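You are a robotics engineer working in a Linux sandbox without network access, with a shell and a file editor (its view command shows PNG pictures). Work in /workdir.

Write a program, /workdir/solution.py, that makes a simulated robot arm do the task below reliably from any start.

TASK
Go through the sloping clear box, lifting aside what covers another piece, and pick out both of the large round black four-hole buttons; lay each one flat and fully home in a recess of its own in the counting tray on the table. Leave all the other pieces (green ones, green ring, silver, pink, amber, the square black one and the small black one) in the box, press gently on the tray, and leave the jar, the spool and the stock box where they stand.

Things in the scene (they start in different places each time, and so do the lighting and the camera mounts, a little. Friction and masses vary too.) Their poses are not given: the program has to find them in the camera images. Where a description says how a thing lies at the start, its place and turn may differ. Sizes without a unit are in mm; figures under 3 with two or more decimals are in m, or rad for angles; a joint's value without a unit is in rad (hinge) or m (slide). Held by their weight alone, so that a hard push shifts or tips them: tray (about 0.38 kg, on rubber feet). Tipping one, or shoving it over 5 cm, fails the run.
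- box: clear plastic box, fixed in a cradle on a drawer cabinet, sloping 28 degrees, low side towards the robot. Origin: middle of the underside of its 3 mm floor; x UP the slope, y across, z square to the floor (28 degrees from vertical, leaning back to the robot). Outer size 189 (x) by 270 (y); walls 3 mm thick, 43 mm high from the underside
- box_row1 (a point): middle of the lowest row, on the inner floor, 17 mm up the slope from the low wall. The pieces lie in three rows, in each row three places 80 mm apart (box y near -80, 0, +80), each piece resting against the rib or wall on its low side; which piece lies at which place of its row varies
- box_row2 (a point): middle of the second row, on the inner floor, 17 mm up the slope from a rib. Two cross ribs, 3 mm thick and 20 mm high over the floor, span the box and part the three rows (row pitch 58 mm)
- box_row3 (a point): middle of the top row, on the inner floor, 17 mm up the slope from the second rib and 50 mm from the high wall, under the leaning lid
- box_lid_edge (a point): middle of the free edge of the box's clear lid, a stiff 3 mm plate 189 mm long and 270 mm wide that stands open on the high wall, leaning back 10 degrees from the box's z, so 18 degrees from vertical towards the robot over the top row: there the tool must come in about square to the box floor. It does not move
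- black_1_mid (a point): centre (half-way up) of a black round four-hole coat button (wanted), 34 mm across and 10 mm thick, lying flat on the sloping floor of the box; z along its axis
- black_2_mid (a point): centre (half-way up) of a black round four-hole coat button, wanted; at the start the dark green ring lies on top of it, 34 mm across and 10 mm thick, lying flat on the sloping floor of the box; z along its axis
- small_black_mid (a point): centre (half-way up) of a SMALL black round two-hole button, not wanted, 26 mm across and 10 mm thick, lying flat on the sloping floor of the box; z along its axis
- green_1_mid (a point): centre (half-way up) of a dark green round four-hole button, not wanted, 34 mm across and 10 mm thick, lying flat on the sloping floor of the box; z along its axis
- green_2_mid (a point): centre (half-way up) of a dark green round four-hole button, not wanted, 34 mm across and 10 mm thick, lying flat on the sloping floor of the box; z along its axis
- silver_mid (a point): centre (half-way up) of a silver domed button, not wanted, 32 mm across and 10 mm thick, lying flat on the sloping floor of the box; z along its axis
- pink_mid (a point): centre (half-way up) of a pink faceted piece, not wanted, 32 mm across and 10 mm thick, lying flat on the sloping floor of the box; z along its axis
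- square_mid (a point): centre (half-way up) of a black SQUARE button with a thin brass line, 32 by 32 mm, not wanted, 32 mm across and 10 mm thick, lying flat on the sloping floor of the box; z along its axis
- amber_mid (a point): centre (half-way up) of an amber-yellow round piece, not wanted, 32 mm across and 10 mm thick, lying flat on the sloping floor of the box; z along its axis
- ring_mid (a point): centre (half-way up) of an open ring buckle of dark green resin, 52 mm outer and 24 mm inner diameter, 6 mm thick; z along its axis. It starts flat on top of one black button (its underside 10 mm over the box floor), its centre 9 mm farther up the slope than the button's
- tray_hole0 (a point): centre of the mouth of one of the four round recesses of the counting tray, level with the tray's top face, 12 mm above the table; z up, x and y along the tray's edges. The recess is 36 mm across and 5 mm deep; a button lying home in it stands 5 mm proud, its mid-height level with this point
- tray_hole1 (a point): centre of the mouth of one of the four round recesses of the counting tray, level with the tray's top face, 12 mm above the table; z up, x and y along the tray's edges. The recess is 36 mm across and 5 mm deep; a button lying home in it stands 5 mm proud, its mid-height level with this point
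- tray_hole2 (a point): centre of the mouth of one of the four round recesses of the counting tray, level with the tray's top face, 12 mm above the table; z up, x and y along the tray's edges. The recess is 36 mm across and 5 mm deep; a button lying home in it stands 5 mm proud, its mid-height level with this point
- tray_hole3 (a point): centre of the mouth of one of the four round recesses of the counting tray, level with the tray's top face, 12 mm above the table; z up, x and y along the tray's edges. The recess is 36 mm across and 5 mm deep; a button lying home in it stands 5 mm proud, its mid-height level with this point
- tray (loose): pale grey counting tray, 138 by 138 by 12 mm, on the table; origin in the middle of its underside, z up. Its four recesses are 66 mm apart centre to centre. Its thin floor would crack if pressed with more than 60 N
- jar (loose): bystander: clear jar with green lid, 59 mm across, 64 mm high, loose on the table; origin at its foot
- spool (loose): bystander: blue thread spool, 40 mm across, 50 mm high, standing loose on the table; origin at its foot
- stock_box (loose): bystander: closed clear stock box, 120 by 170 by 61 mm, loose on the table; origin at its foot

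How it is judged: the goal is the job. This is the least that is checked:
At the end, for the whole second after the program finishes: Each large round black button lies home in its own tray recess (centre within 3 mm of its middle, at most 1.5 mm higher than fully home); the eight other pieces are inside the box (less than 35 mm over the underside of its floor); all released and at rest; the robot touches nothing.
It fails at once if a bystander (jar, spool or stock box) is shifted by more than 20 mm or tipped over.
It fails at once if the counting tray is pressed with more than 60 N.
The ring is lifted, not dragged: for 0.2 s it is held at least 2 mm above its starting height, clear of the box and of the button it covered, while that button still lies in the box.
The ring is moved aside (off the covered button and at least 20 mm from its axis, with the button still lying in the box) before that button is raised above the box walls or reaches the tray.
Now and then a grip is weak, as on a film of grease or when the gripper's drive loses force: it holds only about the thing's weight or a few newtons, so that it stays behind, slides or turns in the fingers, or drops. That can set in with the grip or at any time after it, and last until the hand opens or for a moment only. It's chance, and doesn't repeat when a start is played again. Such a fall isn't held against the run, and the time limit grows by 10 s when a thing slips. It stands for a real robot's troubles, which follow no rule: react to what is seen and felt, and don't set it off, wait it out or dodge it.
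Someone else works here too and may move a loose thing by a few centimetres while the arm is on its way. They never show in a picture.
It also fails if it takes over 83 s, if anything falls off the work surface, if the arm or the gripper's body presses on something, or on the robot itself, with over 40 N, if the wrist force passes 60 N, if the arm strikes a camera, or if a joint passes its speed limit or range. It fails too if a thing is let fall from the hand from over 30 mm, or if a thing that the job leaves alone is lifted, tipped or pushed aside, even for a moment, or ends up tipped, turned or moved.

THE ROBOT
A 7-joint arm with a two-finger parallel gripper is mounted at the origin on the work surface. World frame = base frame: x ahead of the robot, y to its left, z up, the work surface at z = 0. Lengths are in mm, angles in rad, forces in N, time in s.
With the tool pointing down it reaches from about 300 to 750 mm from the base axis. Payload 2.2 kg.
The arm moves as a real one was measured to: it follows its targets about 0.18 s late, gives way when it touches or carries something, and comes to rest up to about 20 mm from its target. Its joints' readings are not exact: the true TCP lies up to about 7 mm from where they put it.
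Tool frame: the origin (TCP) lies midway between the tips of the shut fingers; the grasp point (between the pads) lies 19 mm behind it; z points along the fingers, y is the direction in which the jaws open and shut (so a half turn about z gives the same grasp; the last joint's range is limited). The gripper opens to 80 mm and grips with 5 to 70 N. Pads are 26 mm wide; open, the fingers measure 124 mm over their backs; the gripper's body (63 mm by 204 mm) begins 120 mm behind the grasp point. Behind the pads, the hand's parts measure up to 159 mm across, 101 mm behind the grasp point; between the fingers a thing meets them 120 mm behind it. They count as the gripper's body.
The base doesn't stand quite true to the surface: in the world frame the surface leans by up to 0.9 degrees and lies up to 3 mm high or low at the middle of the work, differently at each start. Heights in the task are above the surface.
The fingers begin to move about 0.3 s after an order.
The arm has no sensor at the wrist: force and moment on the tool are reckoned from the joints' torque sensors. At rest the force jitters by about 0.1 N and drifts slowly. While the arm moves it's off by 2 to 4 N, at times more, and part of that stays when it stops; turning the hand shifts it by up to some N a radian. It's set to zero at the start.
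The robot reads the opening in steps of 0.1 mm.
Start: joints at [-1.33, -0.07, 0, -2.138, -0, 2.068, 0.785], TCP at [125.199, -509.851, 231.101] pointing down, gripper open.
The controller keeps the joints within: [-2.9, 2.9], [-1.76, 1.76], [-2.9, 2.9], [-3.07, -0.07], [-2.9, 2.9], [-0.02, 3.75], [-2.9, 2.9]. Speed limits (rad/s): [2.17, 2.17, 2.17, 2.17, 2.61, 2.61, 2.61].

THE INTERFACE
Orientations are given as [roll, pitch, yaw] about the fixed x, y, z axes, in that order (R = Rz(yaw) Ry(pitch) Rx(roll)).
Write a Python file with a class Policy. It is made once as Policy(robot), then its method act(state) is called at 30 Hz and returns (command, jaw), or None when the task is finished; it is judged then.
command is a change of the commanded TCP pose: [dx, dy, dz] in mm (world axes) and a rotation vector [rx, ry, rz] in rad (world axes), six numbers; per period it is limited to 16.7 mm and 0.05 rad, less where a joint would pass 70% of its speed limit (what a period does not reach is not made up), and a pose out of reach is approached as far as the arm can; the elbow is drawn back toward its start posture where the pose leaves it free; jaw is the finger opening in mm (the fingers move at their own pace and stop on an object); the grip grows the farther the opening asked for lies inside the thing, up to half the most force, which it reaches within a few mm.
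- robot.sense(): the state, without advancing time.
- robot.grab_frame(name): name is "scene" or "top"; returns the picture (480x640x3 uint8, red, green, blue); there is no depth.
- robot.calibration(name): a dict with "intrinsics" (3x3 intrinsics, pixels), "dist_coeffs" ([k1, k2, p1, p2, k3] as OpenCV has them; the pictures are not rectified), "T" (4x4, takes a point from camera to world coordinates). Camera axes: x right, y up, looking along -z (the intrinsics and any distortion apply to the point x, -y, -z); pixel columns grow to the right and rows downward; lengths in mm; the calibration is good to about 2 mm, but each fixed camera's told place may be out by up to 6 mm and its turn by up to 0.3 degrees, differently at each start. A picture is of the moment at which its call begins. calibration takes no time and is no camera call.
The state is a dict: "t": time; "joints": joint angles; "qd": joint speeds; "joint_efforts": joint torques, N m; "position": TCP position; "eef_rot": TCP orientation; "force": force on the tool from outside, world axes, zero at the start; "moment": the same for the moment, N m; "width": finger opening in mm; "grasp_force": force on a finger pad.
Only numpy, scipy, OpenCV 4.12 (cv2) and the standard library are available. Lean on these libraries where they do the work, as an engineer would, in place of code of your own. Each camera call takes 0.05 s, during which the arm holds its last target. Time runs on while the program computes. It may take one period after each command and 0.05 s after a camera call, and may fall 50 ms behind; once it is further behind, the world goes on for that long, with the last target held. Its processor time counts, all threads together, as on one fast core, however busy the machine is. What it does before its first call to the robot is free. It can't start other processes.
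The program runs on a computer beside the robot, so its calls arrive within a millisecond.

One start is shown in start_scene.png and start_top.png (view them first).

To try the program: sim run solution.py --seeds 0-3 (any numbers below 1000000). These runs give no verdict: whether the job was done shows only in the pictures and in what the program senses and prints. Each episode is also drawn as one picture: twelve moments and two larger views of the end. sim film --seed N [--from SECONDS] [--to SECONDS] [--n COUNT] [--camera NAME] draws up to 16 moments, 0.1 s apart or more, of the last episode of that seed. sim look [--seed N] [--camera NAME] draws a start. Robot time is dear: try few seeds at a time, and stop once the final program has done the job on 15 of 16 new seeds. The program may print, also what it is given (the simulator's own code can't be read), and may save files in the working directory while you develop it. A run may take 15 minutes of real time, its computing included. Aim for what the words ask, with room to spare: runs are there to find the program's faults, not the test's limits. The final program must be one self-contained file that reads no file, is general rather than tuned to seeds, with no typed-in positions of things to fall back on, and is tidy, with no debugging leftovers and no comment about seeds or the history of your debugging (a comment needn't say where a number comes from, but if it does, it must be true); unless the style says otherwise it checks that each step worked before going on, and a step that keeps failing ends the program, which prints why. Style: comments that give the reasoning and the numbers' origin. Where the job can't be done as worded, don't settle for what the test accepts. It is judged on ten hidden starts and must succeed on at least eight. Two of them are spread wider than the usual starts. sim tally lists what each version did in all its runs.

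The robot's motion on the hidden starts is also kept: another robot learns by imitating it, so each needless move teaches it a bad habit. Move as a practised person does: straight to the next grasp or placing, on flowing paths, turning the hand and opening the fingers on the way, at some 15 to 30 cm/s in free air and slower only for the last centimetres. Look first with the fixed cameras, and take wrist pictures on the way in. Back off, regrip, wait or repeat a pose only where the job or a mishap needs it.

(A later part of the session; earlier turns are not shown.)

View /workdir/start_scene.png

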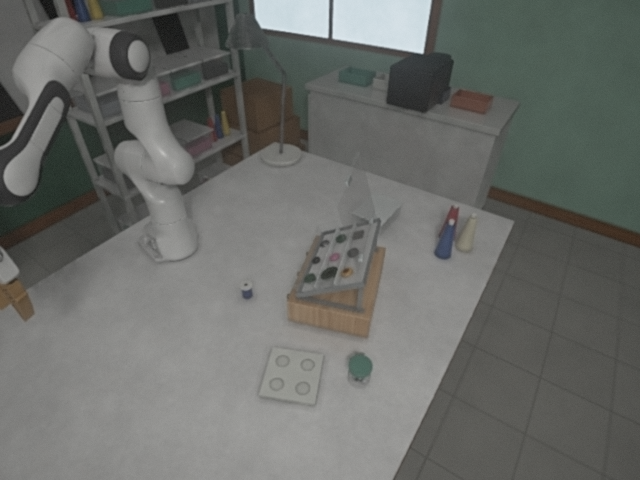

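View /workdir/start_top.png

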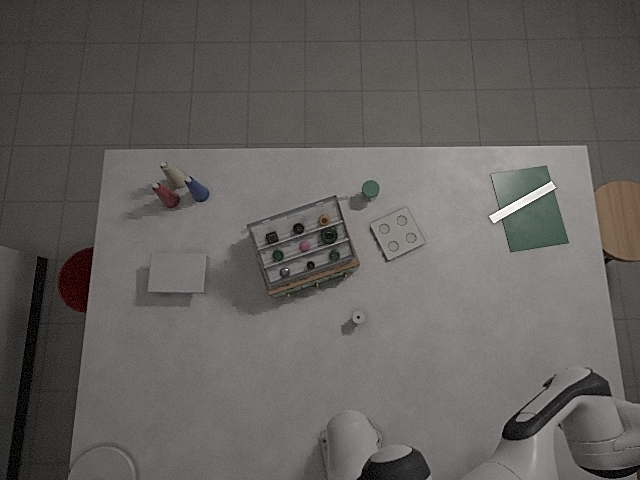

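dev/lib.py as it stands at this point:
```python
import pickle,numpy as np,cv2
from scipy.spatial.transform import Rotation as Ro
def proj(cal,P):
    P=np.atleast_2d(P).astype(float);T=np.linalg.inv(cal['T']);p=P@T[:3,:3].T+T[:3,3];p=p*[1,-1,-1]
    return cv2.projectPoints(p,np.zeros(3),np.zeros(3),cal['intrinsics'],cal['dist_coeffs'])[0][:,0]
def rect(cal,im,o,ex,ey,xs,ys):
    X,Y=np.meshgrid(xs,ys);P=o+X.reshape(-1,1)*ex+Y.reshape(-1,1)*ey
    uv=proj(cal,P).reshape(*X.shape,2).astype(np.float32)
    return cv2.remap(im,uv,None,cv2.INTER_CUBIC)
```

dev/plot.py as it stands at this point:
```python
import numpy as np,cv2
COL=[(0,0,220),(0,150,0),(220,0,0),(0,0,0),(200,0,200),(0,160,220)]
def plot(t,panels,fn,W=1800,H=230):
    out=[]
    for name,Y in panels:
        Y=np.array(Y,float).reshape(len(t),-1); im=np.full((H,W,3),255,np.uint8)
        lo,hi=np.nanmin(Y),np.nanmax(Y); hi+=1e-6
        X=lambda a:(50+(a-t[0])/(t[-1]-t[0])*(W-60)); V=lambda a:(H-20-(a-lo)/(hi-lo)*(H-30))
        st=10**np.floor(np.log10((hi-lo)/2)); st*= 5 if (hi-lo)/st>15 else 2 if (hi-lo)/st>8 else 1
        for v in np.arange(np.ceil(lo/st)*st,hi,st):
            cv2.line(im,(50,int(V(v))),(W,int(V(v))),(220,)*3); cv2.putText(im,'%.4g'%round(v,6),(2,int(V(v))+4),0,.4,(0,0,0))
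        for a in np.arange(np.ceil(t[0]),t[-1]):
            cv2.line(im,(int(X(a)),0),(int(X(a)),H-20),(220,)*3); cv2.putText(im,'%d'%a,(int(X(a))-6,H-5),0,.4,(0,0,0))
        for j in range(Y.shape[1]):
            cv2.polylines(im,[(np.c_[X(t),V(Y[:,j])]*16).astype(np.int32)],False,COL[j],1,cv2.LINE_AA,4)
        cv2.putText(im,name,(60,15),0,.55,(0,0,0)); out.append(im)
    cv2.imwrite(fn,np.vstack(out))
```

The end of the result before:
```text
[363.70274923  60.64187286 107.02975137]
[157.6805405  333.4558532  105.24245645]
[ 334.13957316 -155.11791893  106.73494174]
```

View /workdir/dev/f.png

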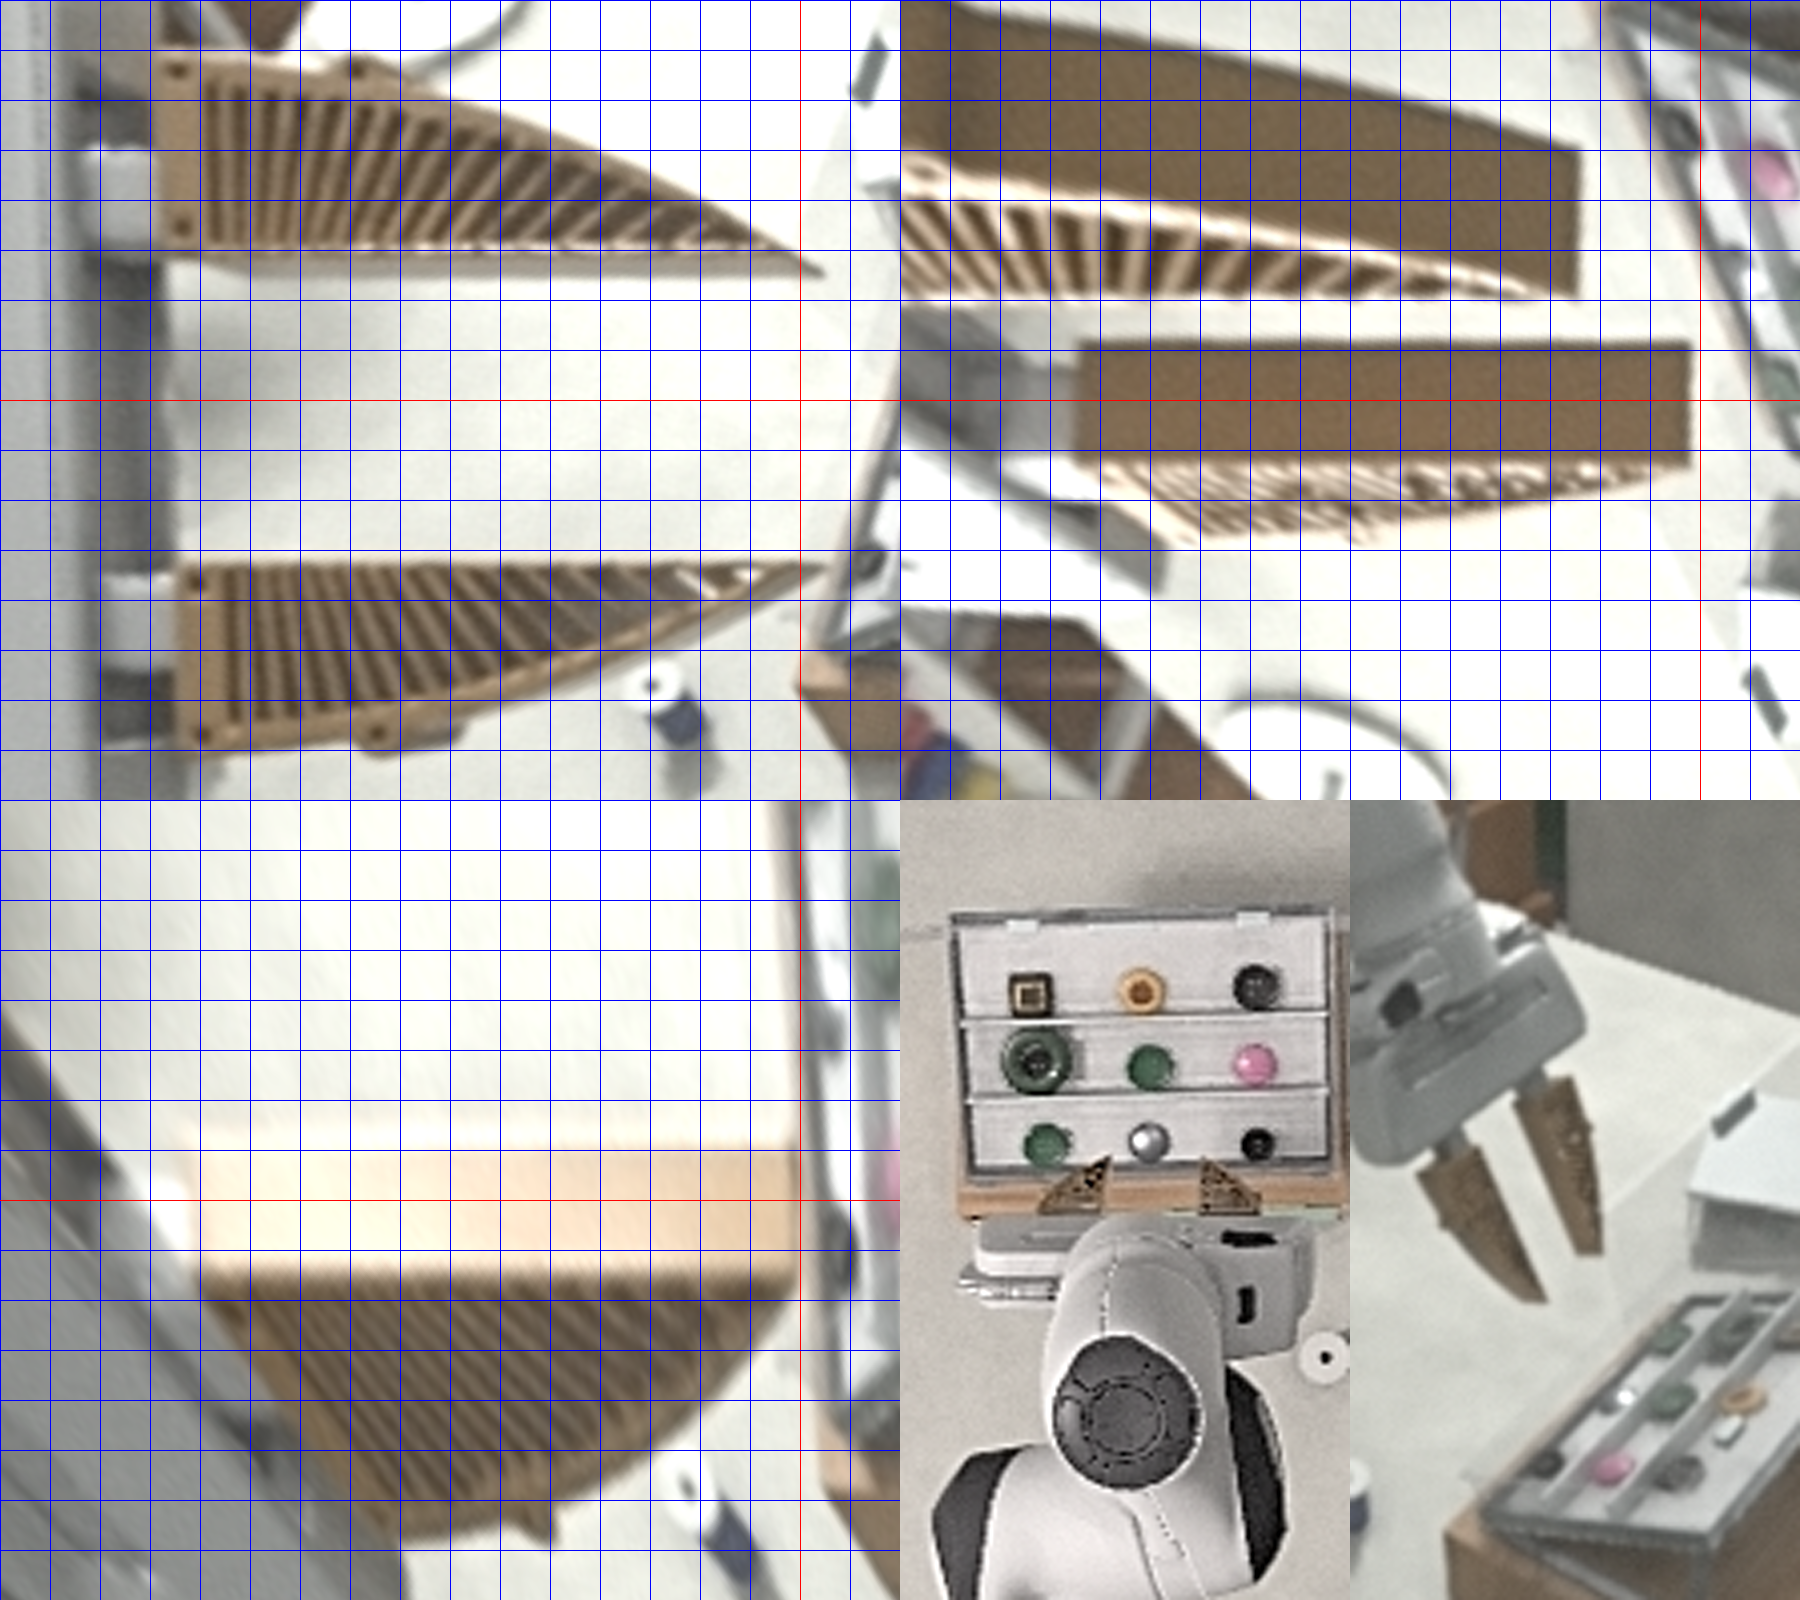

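```bash
cd /workdir/dev; cat >> lib.py <<'E'
DH=[(0,333,0),(0,0,-np.pi/2),(0,316,np.pi/2),(82.5,0,np.pi/2),(-82.5,384,-np.pi/2),(0,0,np.pi/2),(88,0,np.pi/2)]
def fk(q,L=0):
    T=np.eye(4);F=[]
    for (a,d,al),t in zip(DH,q):
        c,s,ca,sa=np.cos(t),np.sin(t),np.cos(al),np.sin(al)
        T=T@np.array([[c,-s,0,a],[s*ca,c*ca,-sa,-d*sa],[s*sa,c*sa,ca,d*ca],[0,0,0,1]]);F.append(T)
    p=T[:3,3]+T[:3,2]*L;R=T[:3,:3]@Ro.from_euler('z',-np.pi/4).as_matrix()
    J=np.array([np.r_[np.cross(f[:3,2],p-f[:3,3]),f[:3,2]] for f in F]).T
    return p,R,J
E
cat > a3.py <<'E'
from lib import *
from plot import plot
d=pickle.load(open('../data/exp1.pkl','rb'));L=d['log']
for l in L[::200]:
    p,R,J=fk(l['joints']); print(((l['position']-p)@R).round(2),(Ro.from_matrix(R).inv()*Ro.from_euler('xyz',l['eef_rot'])).as_rotvec().round(4))
p,R,J=fk(L[0]['joints']);LL=((L[0]['position']-p)@R)[2]
t=np.array([l['t'] for l in L]);m=t<23;E=[];qd=np.array([l['qd'] for l in L]);Q=np.array([l['joints'] for l in L])
for l in L:
    q=l['joints'].copy()
    for i in range(3):
        p,R,J=fk(q,LL);e=np.r_[l['cp']-p,(Ro.from_rotvec(l['cR'])*Ro.from_matrix(R).inv()).as_rotvec()]
        q+=np.linalg.pinv(J)@e
    E.append(q-l['joints'])
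E=np.array(E)*1e3
plot(t[m],[('j%d'%(j+1),np.clip(np.c_[E[m,j],qd[m,j]*180,(E[:,j]-qd[:,j]*180)[m]],-30,30)) for j in range(7)],'p1.png',H=200)
E
python3 a3.py
```

View /workdir/dev/p1.png

```text
[  0.   -0.  312.3] [ 0.     -0.      0.0004]
[ -0.   -0.  312.3] [ 0.     -0.      0.0004]
[ -0.   -0.  312.3] [ 0.     -0.      0.0004]
[ -0.   -0.  312.3] [ 0.     -0.      0.0004]
[  0.    0.  312.3] [0.     0.     0.0004]
[  0.    0.  312.3] [0.     0.     0.0004]
```

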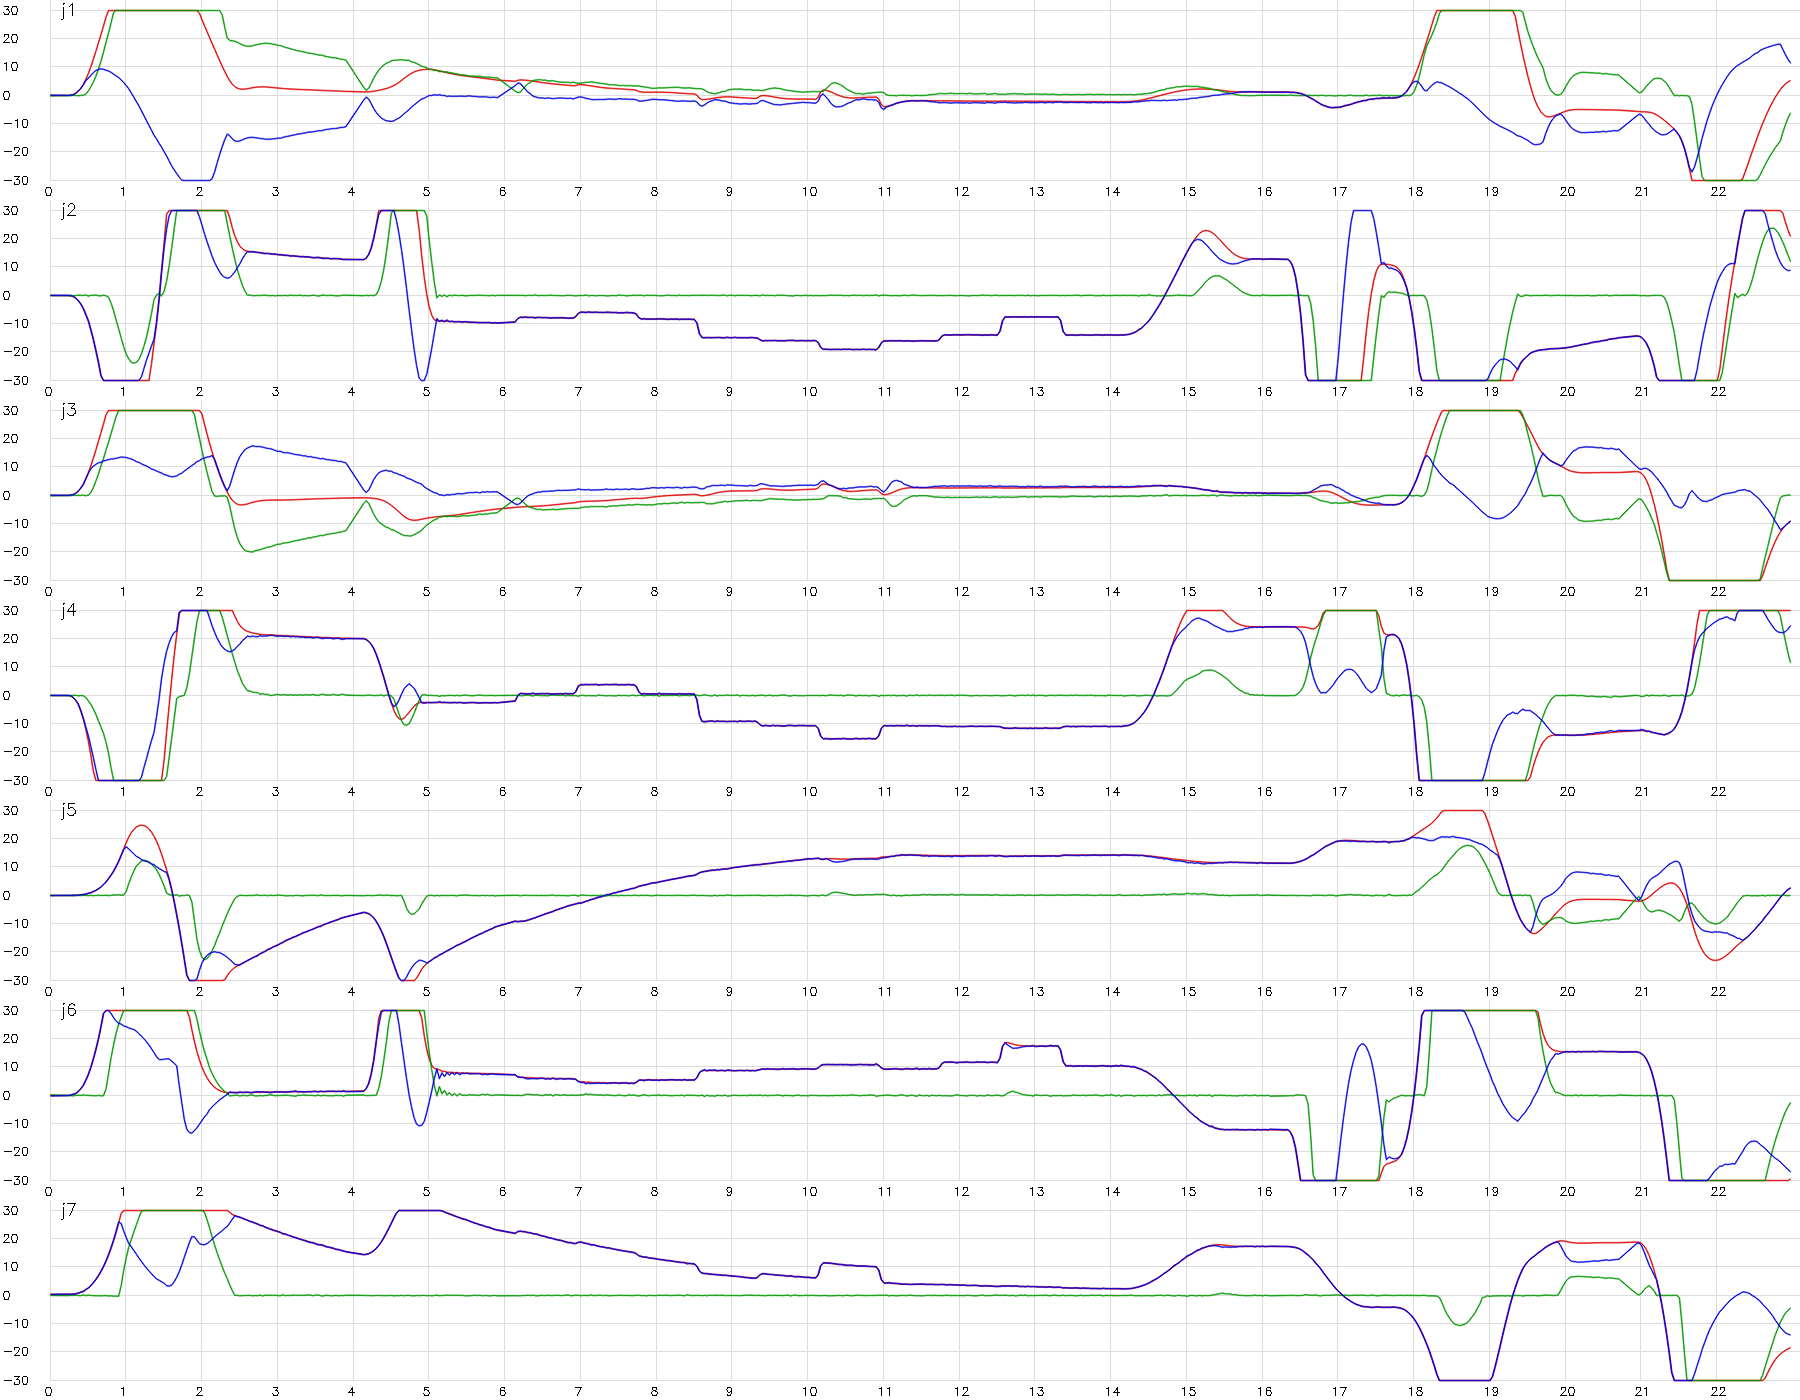

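```bash
cd /workdir/dev; cat > a4.py <<'E'
from lib import *
def ray(cal,uv):
    n=cv2.undistortPoints(np.array([[uv]],float),cal['intrinsics'],cal['dist_coeffs'])[0,0];d=cal['T'][:3,:3]@[n[0],-n[1],-1];return cal['T'][:3,3],d
c=[(393,266),(397,277),(406,257),(464,258),(420,261),(440,293),(415,244),(408,261)]
rows=[[],[]]
for k in (0,1,3,4,6):
    d=pickle.load(open(f'../data/start{k}.pkl','rb'))
    o,v=ray(d['top_cal'],c[k]);p=o+v*(12-o[2])/v[2];print(p)
    for i,n in enumerate(('top','scene')):
        xs=np.arange(-110,110,.58)
        rows[i].append(np.clip(rect(d[n+'_cal'],d[n][0],p,np.array([0,-1,0]),np.array([-1,0,0]),xs,xs)*1.5-30,0,255).astype(np.uint8))
cv2.imwrite('f.png',np.vstack([np.hstack(r) for r in rows])[...,::-1])
E
python3 a4.py
```

View /workdir/dev/f.png

```text
[ 521.2330423  -176.66417516   12.        ]
[ 475.75862013 -175.34020506   12.        ]
[ 536.1705783  -386.21856392   12.        ]
[ 574.42298944 -249.77778794   12.        ]
[ 603.24578333 -254.62932456   12.        ]
```

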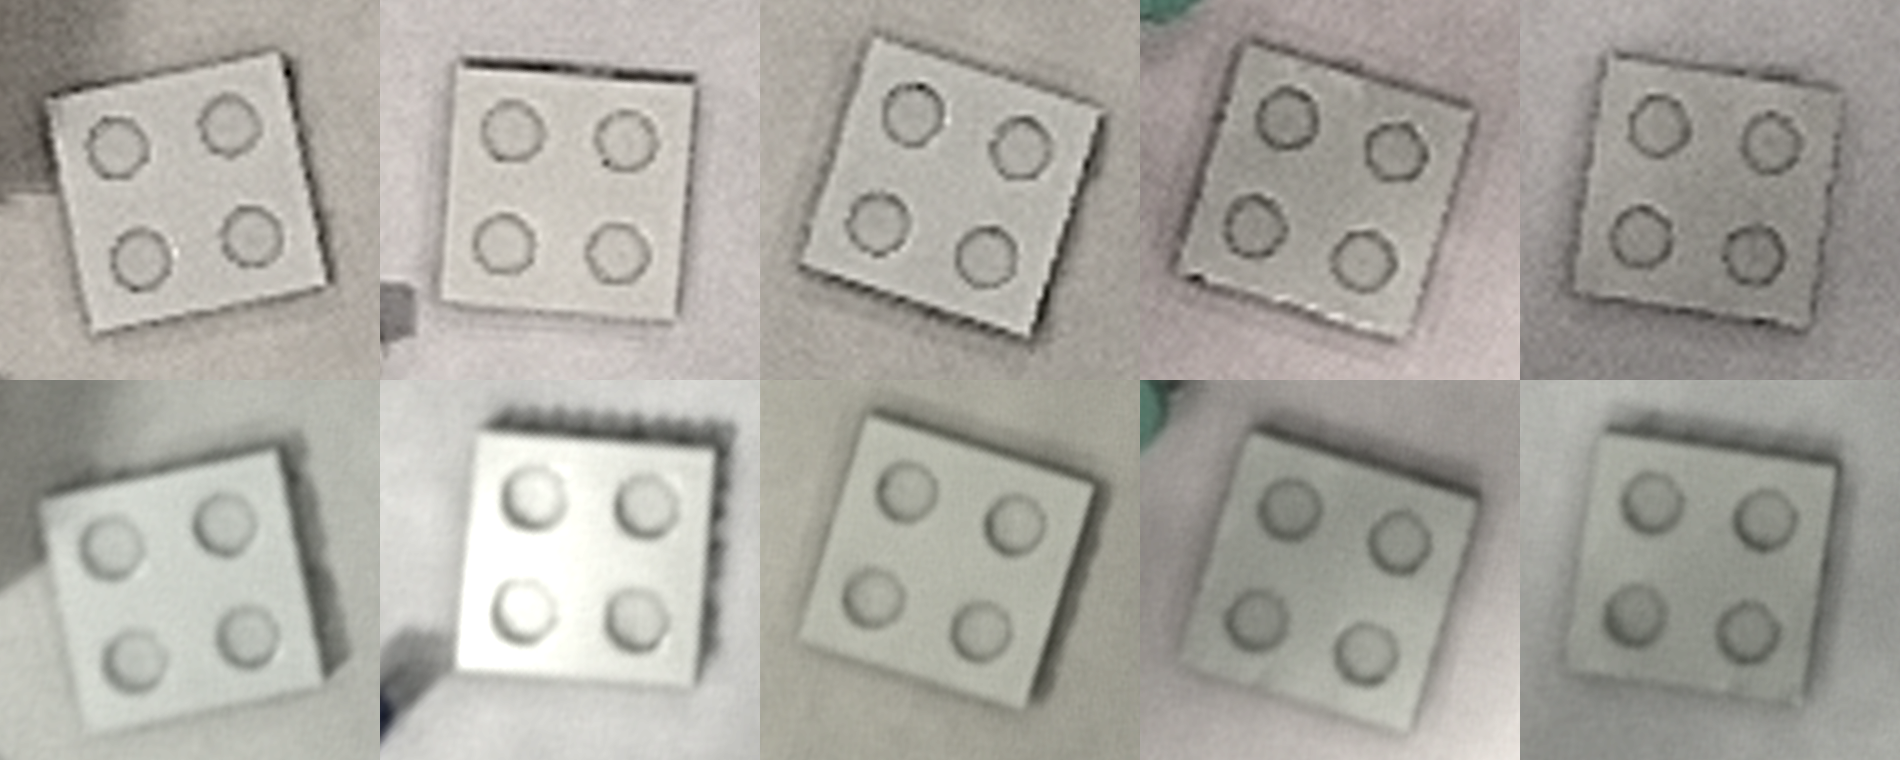

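```bash
cd /workdir/dev; cat > a5.py <<'E'
from lib import *
from plot import plot
d=pickle.load(open('../data/exp1.pkl','rb'));L=d['log']
t=np.array([l['t'] for l in L]);m=t<23;qd=np.array([l['qd'] for l in L]);Q=np.array([l['joints'] for l in L])
Kq=np.diag([40,30,50,25,35,25,10.]);Dq=np.diag([4,6,5,5,3,2,1.])
E=[];Js=[]
for i,l in enumerate(L):
    q=l['joints'].copy();c=L[max(i-1,0)]
    for _ in range(3):
        p,R,J=fk(q,312.3);e=np.r_[c['cp']-p,(Ro.from_rotvec(c['cR'])*Ro.from_matrix(R).inv()).as_rotvec()]
        q+=np.linalg.pinv(J)@e
    E.append(q-l['joints']);J=fk(l['joints'],107)[2];J[:3]/=1e3;Js.append(J)
E=np.array(E);Js=np.array(Js)
T=[]
for kx in(400,750):
    Kx=np.diag([kx]*3+[15]*3);Dx=np.diag([37]*3+[2]*3)
    T.append(np.array([(Kq+J.T@Kx@J)@e-(Dq+J.T@Dx@J)@v for J,e,v in zip(Js,E,qd)]))
plot(t[m],[('j%d'%(j+1),np.clip(np.c_[T[0][m,j],np.tanh(qd[m,j]*100),T[1][m,j]],-3,3)) for j in range(7)],'p1.png',H=200)
E
python3 a5.py
```

View /workdir/dev/p1.png

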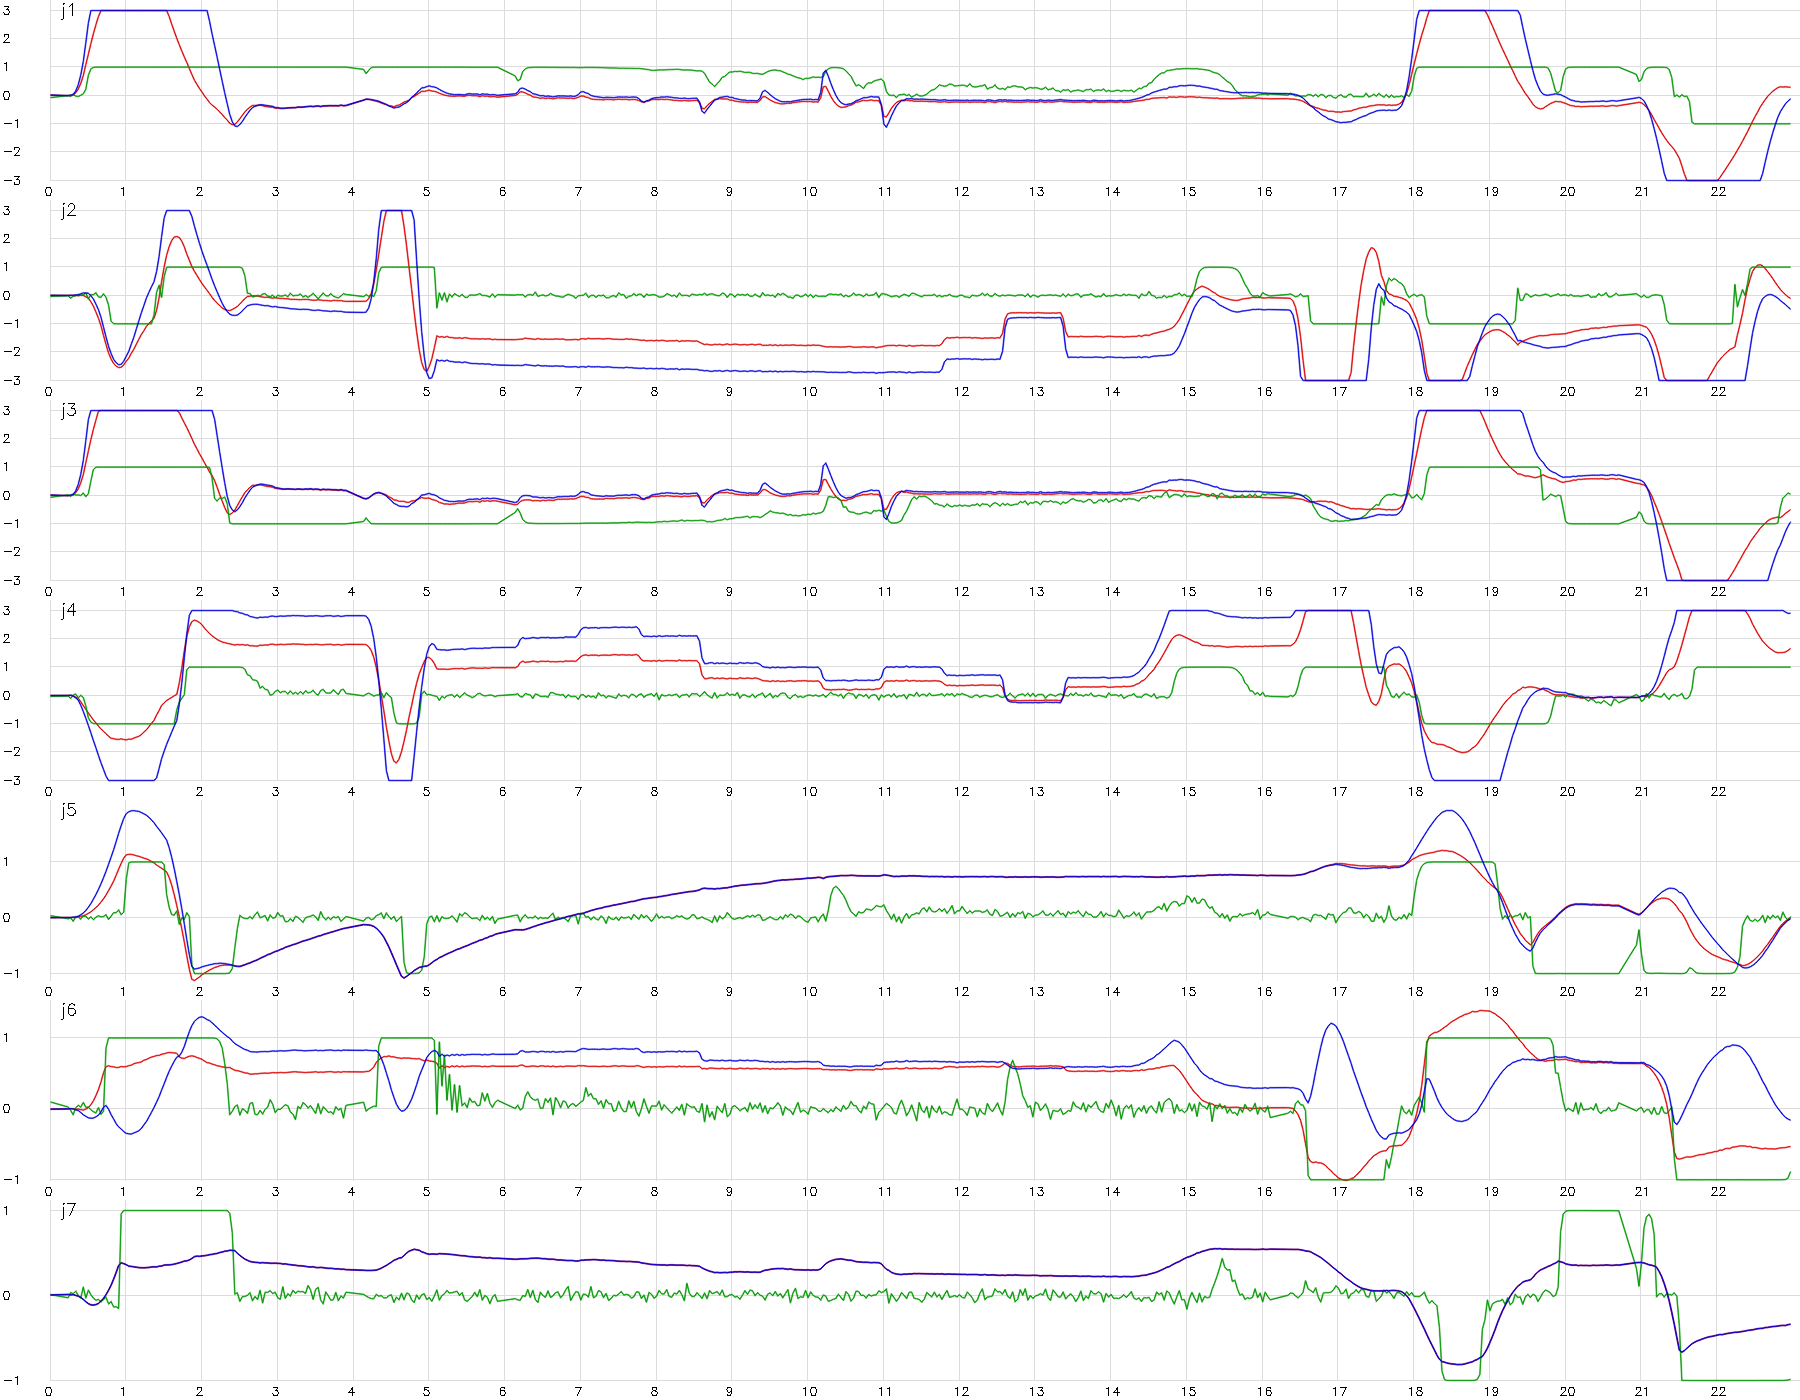

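```bash
cd /workdir/dev; cat > model.py <<'E'
from lib import *
Q0=np.array([-1.33,-.07,0,-2.138,0,2.068,.785])
Kq=np.array([40,30,50,25,35,25,10.]);Dq=np.array([4,6,5,5,3,2,1.])
MS=[4.97,.65,3.23,3.59,1.23,1.67,.74+.9];CM=np.array([[0,0,-50],[0,-29,3],[27,39,-66],[-53,104,27],[-12,41,-38],[60,-14,-10],[0,0,115]])
def mass(q):
    T=np.eye(4);Z=[];O=[];M=np.eye(7)*.1
    for i,((a,d,al),t) in enumerate(zip(DH,q)):
        c,s,ca,sa=np.cos(t),np.sin(t),np.cos(al),np.sin(al)
        T=T@np.array([[c,-s,0,a],[s*ca,c*ca,-sa,-d*sa],[s*sa,c*sa,ca,d*ca],[0,0,0,1]]);Z.append(T[:3,2]);O.append(T[:3,3])
        J=np.cross(Z,T[:3,:3]@CM[i]+T[:3,3]-np.array(O))/1e3;M[:i+1,:i+1]+=MS[i]*J@J.T+.01*np.array(Z)@np.array(Z).T
    return M
# kx,dscale,delay,null,mscale,f7,bias2,bias4,dx
X0=np.array([400,1,.035,.4,1,.3,.8,.3,.9,.8,.6,.45,-.7,.8,37])
class Arm:
    def __init__(s,q,x):
        s.q=q.copy();s.qc=q.copy();s.v=np.zeros(7);s.x=x;s.h=[q.copy()]*6;s.p,s.R,_=fk(q,312.3);s.ext=None
    def step(s,cp,cR,dt=1/30):
        x=s.x
        for i in range(2):
            p,R,J=fk(s.qc,312.3);e=np.r_[cp-p,(cR*Ro.from_matrix(R).inv()).as_rotvec()];Ji=np.linalg.pinv(J)
            s.qc=s.qc+Ji@e+(i==0)*(np.eye(7)-Ji@J)@(Q0-s.qc)*x[3]/30
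        s.h=s.h[1:]+[s.qc]
        J=fk(s.q,107)[2];J[:3]/=1e3;M=mass(s.q)*x[4]
        K=np.diag(Kq)+J.T@np.diag([x[0]]*3+[15]*3)@J;D=(np.diag(Dq)+J.T@np.diag([x[14]]*3+[2]*3)@J)*x[1]
        n=4;h=dt/n;A=M+h*D+h*h*K*.5;f=x[5:12];b=np.array([0,x[12],0,x[13],0,0,0])*np.clip((np.hypot(*s.p[:2])-300)/230,0,2)
        for k in range(n):
            u=np.clip(4+((k+1)*h-x[2])*30,0,4.999);i=int(u);qt=s.h[i]+(u-i)*(s.h[i+1]-s.h[i])
            r=M@s.v+h*(K@(qt-s.q)-b);v=s.v.copy()
            for it in range(5):
                for j in range(7):
                    g=r[j]-A[j]@v+A[j,j]*v[j];v[j]=np.sign(g)*max(abs(g)-h*f[j],0)/A[j,j]
            s.v=v;s.q=s.q+h*v
        s.p,s.R,_=fk(s.q,312.3)
def replay(x,L):
    a=Arm(L[0]['joints'],x);o=[]
    for l,m in zip(L[:-1],L[1:]):
        a.step(m['cp'],Ro.from_rotvec(m['cR']),m['t']-l['t']);o.append(np.r_[a.p-m['position'],(a.q-m['joints'])*150])
    return np.array(o)
if __name__=='__main__':
    from scipy.optimize import least_squares
    from multiprocessing import Pool
    from plot import plot
    L=[l for l in pickle.load(open('../data/exp1.pkl','rb'))['log'] if l['t']<23]
    def res(x): return np.r_[replay(x,L).ravel(),(x-X0)/abs(X0)*3]
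    P=Pool(4)
    def jac(x):
        r=P.map(res,[x]+[x+np.eye(15)[i]*X0*.03 for i in range(15)]);return ((np.array(r[1:])-r[0]).T/(X0*.03))
    r=least_squares(res,X0,jac,x_scale=abs(X0),loss='soft_l1',max_nfev=14);print(r.x.round(3).tolist());np.save('x.npy',r.x)
    o=replay(r.x,L);print(o.std(0));plot(np.array([l['t'] for l in L[1:]]),[('p',o[:,:3]),('q',o[:,3:9]/.15)],'p1.png')
E
OMP_NUM_THREADS=1 timeout 1500 python3 model.py
```

```text
[176.298, 1.017, 0.097, 2.716, 0.531, -0.071, 0.774, -0.198, 0.696, 2.09, 0.334, 1.838, -0.821, 0.479, 4.582]
[ 1.41401678  3.3469252   1.25604797 16.77782035  3.38288573 16.19942851
  1.08410407 21.68236557  1.68378804  9.41684773]
```

```bash
cd /workdir/dev; sed -i 's/@(Q0-s.qc)\*x\[3\]/@((Q0-s.qc)*[0,1,1,1,1,1,0])*x[3]/; s/X0=np.array(\[400,1,.035,.4,/X0=np.array([400,1,.05,1.,/' model.py; OMP_NUM_THREADS=1 timeout 1500 python3 model.py
```

View /workdir/dev/p1.png

```text
[385.424, 1.058, 0.07, 0.698, 0.992, 0.439, 1.081, 0.665, 1.017, 0.907, 0.591, 0.538, -1.16, 0.761, 33.492]
[0.39074573 0.58547879 0.4333012  0.5659821  0.17969463 0.63327166
 0.173936   0.40457143 0.11083647 0.31591907]
```

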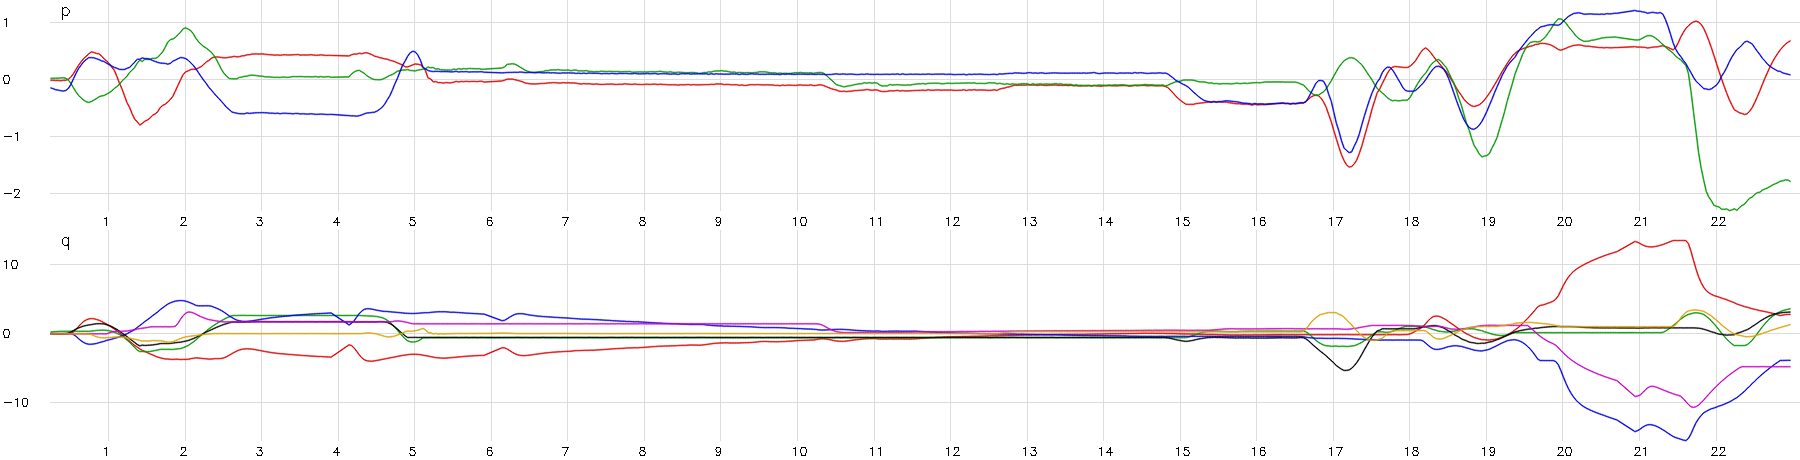

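```bash
cd /workdir/dev; cat > tune.py <<'E'
from model import *
from plot import plot
from multiprocessing import Pool
import sys
XF=np.load('x.npy')
def att(v): return Ro.from_euler('xyz',[np.pi,-v[4],v[3]])
def mj(u): u=np.clip(u,0,1);return u**3*(10-15*u+6*u*u)
def scen(rng):
    b=np.array([560+rng.uniform(-40,60),rng.uniform(-30,180),130]);yaw=rng.uniform(-.1,.45);n=-att([0,0,0,yaw,.489]).as_matrix()[:,2]
    tr=np.array([rng.uniform(450,620),rng.uniform(-380,-170),12]);P=[np.r_[125,-510,231,-1.33,0]];M=[];W=[];t=0
    def add(g,T,dt):
        nonlocal t;M.append((t,T,np.array(g)-P[0]));P[0]=np.array(g);t+=dt
    add(np.r_[b+60*n,yaw,.489],3.2,3.1);b=b+rng.normal(0,3,3);add(np.r_[b,yaw,.489],1.1,2.);W.append((t-1.1,t,.5))
    add(np.r_[b+70*n,yaw,.489],.9,.5);add(np.r_[tr+[0,0,100],-.6,0],2.2,1.5);add(np.r_[tr+[0,0,15],-.6,0],1.2,1.4)
    tr=tr+rng.normal(0,3,3);add(np.r_[tr,-.6,0],.8,1.6);W.append((t-.7,t,1))
    for i in range(2):
        tr=tr+np.r_[rng.normal(0,2,2),0];add(np.r_[tr,-.6,0],.5,1.3);W.append((t-.6,t,1))
    return M,W,t
F=np.array([.45,1.05,.6,1.,.9,.6,.5])
def run(g,seed,full=False):
    kp,ki,kpr,kir,fc,ke,sig,lag,kd=g
    rng=np.random.default_rng(seed);M,W,T=scen(rng);x=XF.copy();x[5:14]*=rng.uniform(.7,1.3,9);a=Arm(Q0,x)
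    p0=np.r_[125,-510,231,-1.33,0];plan=lambda t:p0+sum(d*mj((t-t0)/D) for t0,D,d in M)
    I=np.zeros(6);s=np.zeros(7);E=[];C=[];dt=1/30;ts=np.arange(0,T,dt);ep=np.zeros(6)
    for t in ts:
        r=plan(t-lag);c=plan(t);c2=plan(t+dt);e=np.r_[r[:3]-a.p,(att(r)*Ro.from_matrix(a.R).inv()).as_rotvec()]
        J=fk(a.q,312.3)[2];Jf=fk(a.q,107)[2];Jf[:3]/=1e3;K=np.diag(Kq)+Jf.T@np.diag([400]*3+[15]*3)@Jf
        dq=np.linalg.pinv(J)@(np.r_[c2[:3]-c[:3],(att(c2)*att(c).inv()).as_rotvec()]+ke*e*dt*np.array([1,1,1,kir,kir,kir]))
        s+=(np.sign(dq)-s)*(1-np.exp(-abs(dq)/(sig*1e-3)))
        I+=ki*e*dt*np.array([1,1,1,kir,kir,kir])
        u=I+(kp*e+kd*(e-ep)/dt)*np.array([1,1,1,kpr,kpr,kpr])+fc*J@np.linalg.solve(K,F*s);ep=e
        a.step(c[:3]+u[:3],Ro.from_rotvec(u[3:])*att(c));E.append(e);C.append(u)
    E=np.array(E);C=np.array(C)
    if full: return ts,E,C,W
    n=np.linalg.norm(E[:,:3],axis=1)
    return [np.sqrt(np.mean(n[(ts>a)&(ts<b)]**2)) for a,b,w in W]+[np.sqrt(np.mean(n**2)),np.degrees(np.abs(E[ts>3,3:5])).mean(),np.sqrt(np.mean(np.diff(C[:,:3],2,axis=0)**2))]
def f(a): return run(*a)
if __name__=='__main__':
    from scipy.optimize import minimize
    P=Pool(4)
    def ev(g): return np.mean(P.map(f,[(g,s) for s in range(8)]),0)
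    for g in ([0,2.5,0,.5,0,0,2,.2,0],[.8,4,.3,.3,0,0,2,.2,0],[1.5,6,.3,.3,0,0,2,.2,.15],[.8,3,.3,.3,.7,3,2,.2,0],[1.2,4,.3,.3,.7,3,1,.2,.1]): print(g,ev(g).round(2),flush=True)
    for g0 in ([1.5,6,.3,.3,0,1,2,.2,.15],[1.2,4,.3,.3,.7,3,1,.2,.1]):
        g0=np.array(g0);r=minimize(lambda z:ev(g0*np.exp(z))@[.5,1,1,1,.1,.5,.7],np.zeros(9),method='Nelder-Mead',options=dict(maxfev=130,initial_simplex=np.r_[np.zeros((1,9)),np.eye(9)*.35]))
        g=g0*np.exp(r.x);print(g.round(2).tolist(),ev(g).round(2),flush=True)
E
time OMP_NUM_THREADS=1 timeout 3000 python3 tune.py
```

```text
[0, 2.5, 0, 0.5, 0, 0, 2, 0.2, 0] [6.03 1.9  1.07 1.06 6.93 0.32 0.04]
[0.8, 4, 0.3, 0.3, 0, 0, 2, 0.2, 0] [4.23 1.95 0.65 1.06 3.92 0.28 0.11]
[1.5, 6, 0.3, 0.3, 0, 0, 2, 0.2, 0.15] [ 867.35  904.24  932.42  889.13  756.14   60.36 7218.38]
[0.8, 3, 0.3, 0.3, 0.7, 3, 2, 0.2, 0] [3.02 1.84 0.85 0.6  3.29 0.18 0.24]
[1.2, 4, 0.3, 0.3, 0.7, 3, 1, 0.2, 0.1] [2.68 0.78 0.59 0.6  2.86 0.16 0.62]
[0.82, 7.34, 0.54, 0.32, 0.0, 1.2, 2.4, 0.28, 0.1] [1.2  0.48 0.71 0.7  3.2  0.18 0.2 ]
[0.99, 5.01, 0.35, 0.33, 0.84, 1.66, 1.52, 0.26, 0.09] [1.07 0.52 0.31 0.38 2.85 0.15 0.31]

real	7m46.871s
user	30m47.405s
sys	0m0.389s
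```

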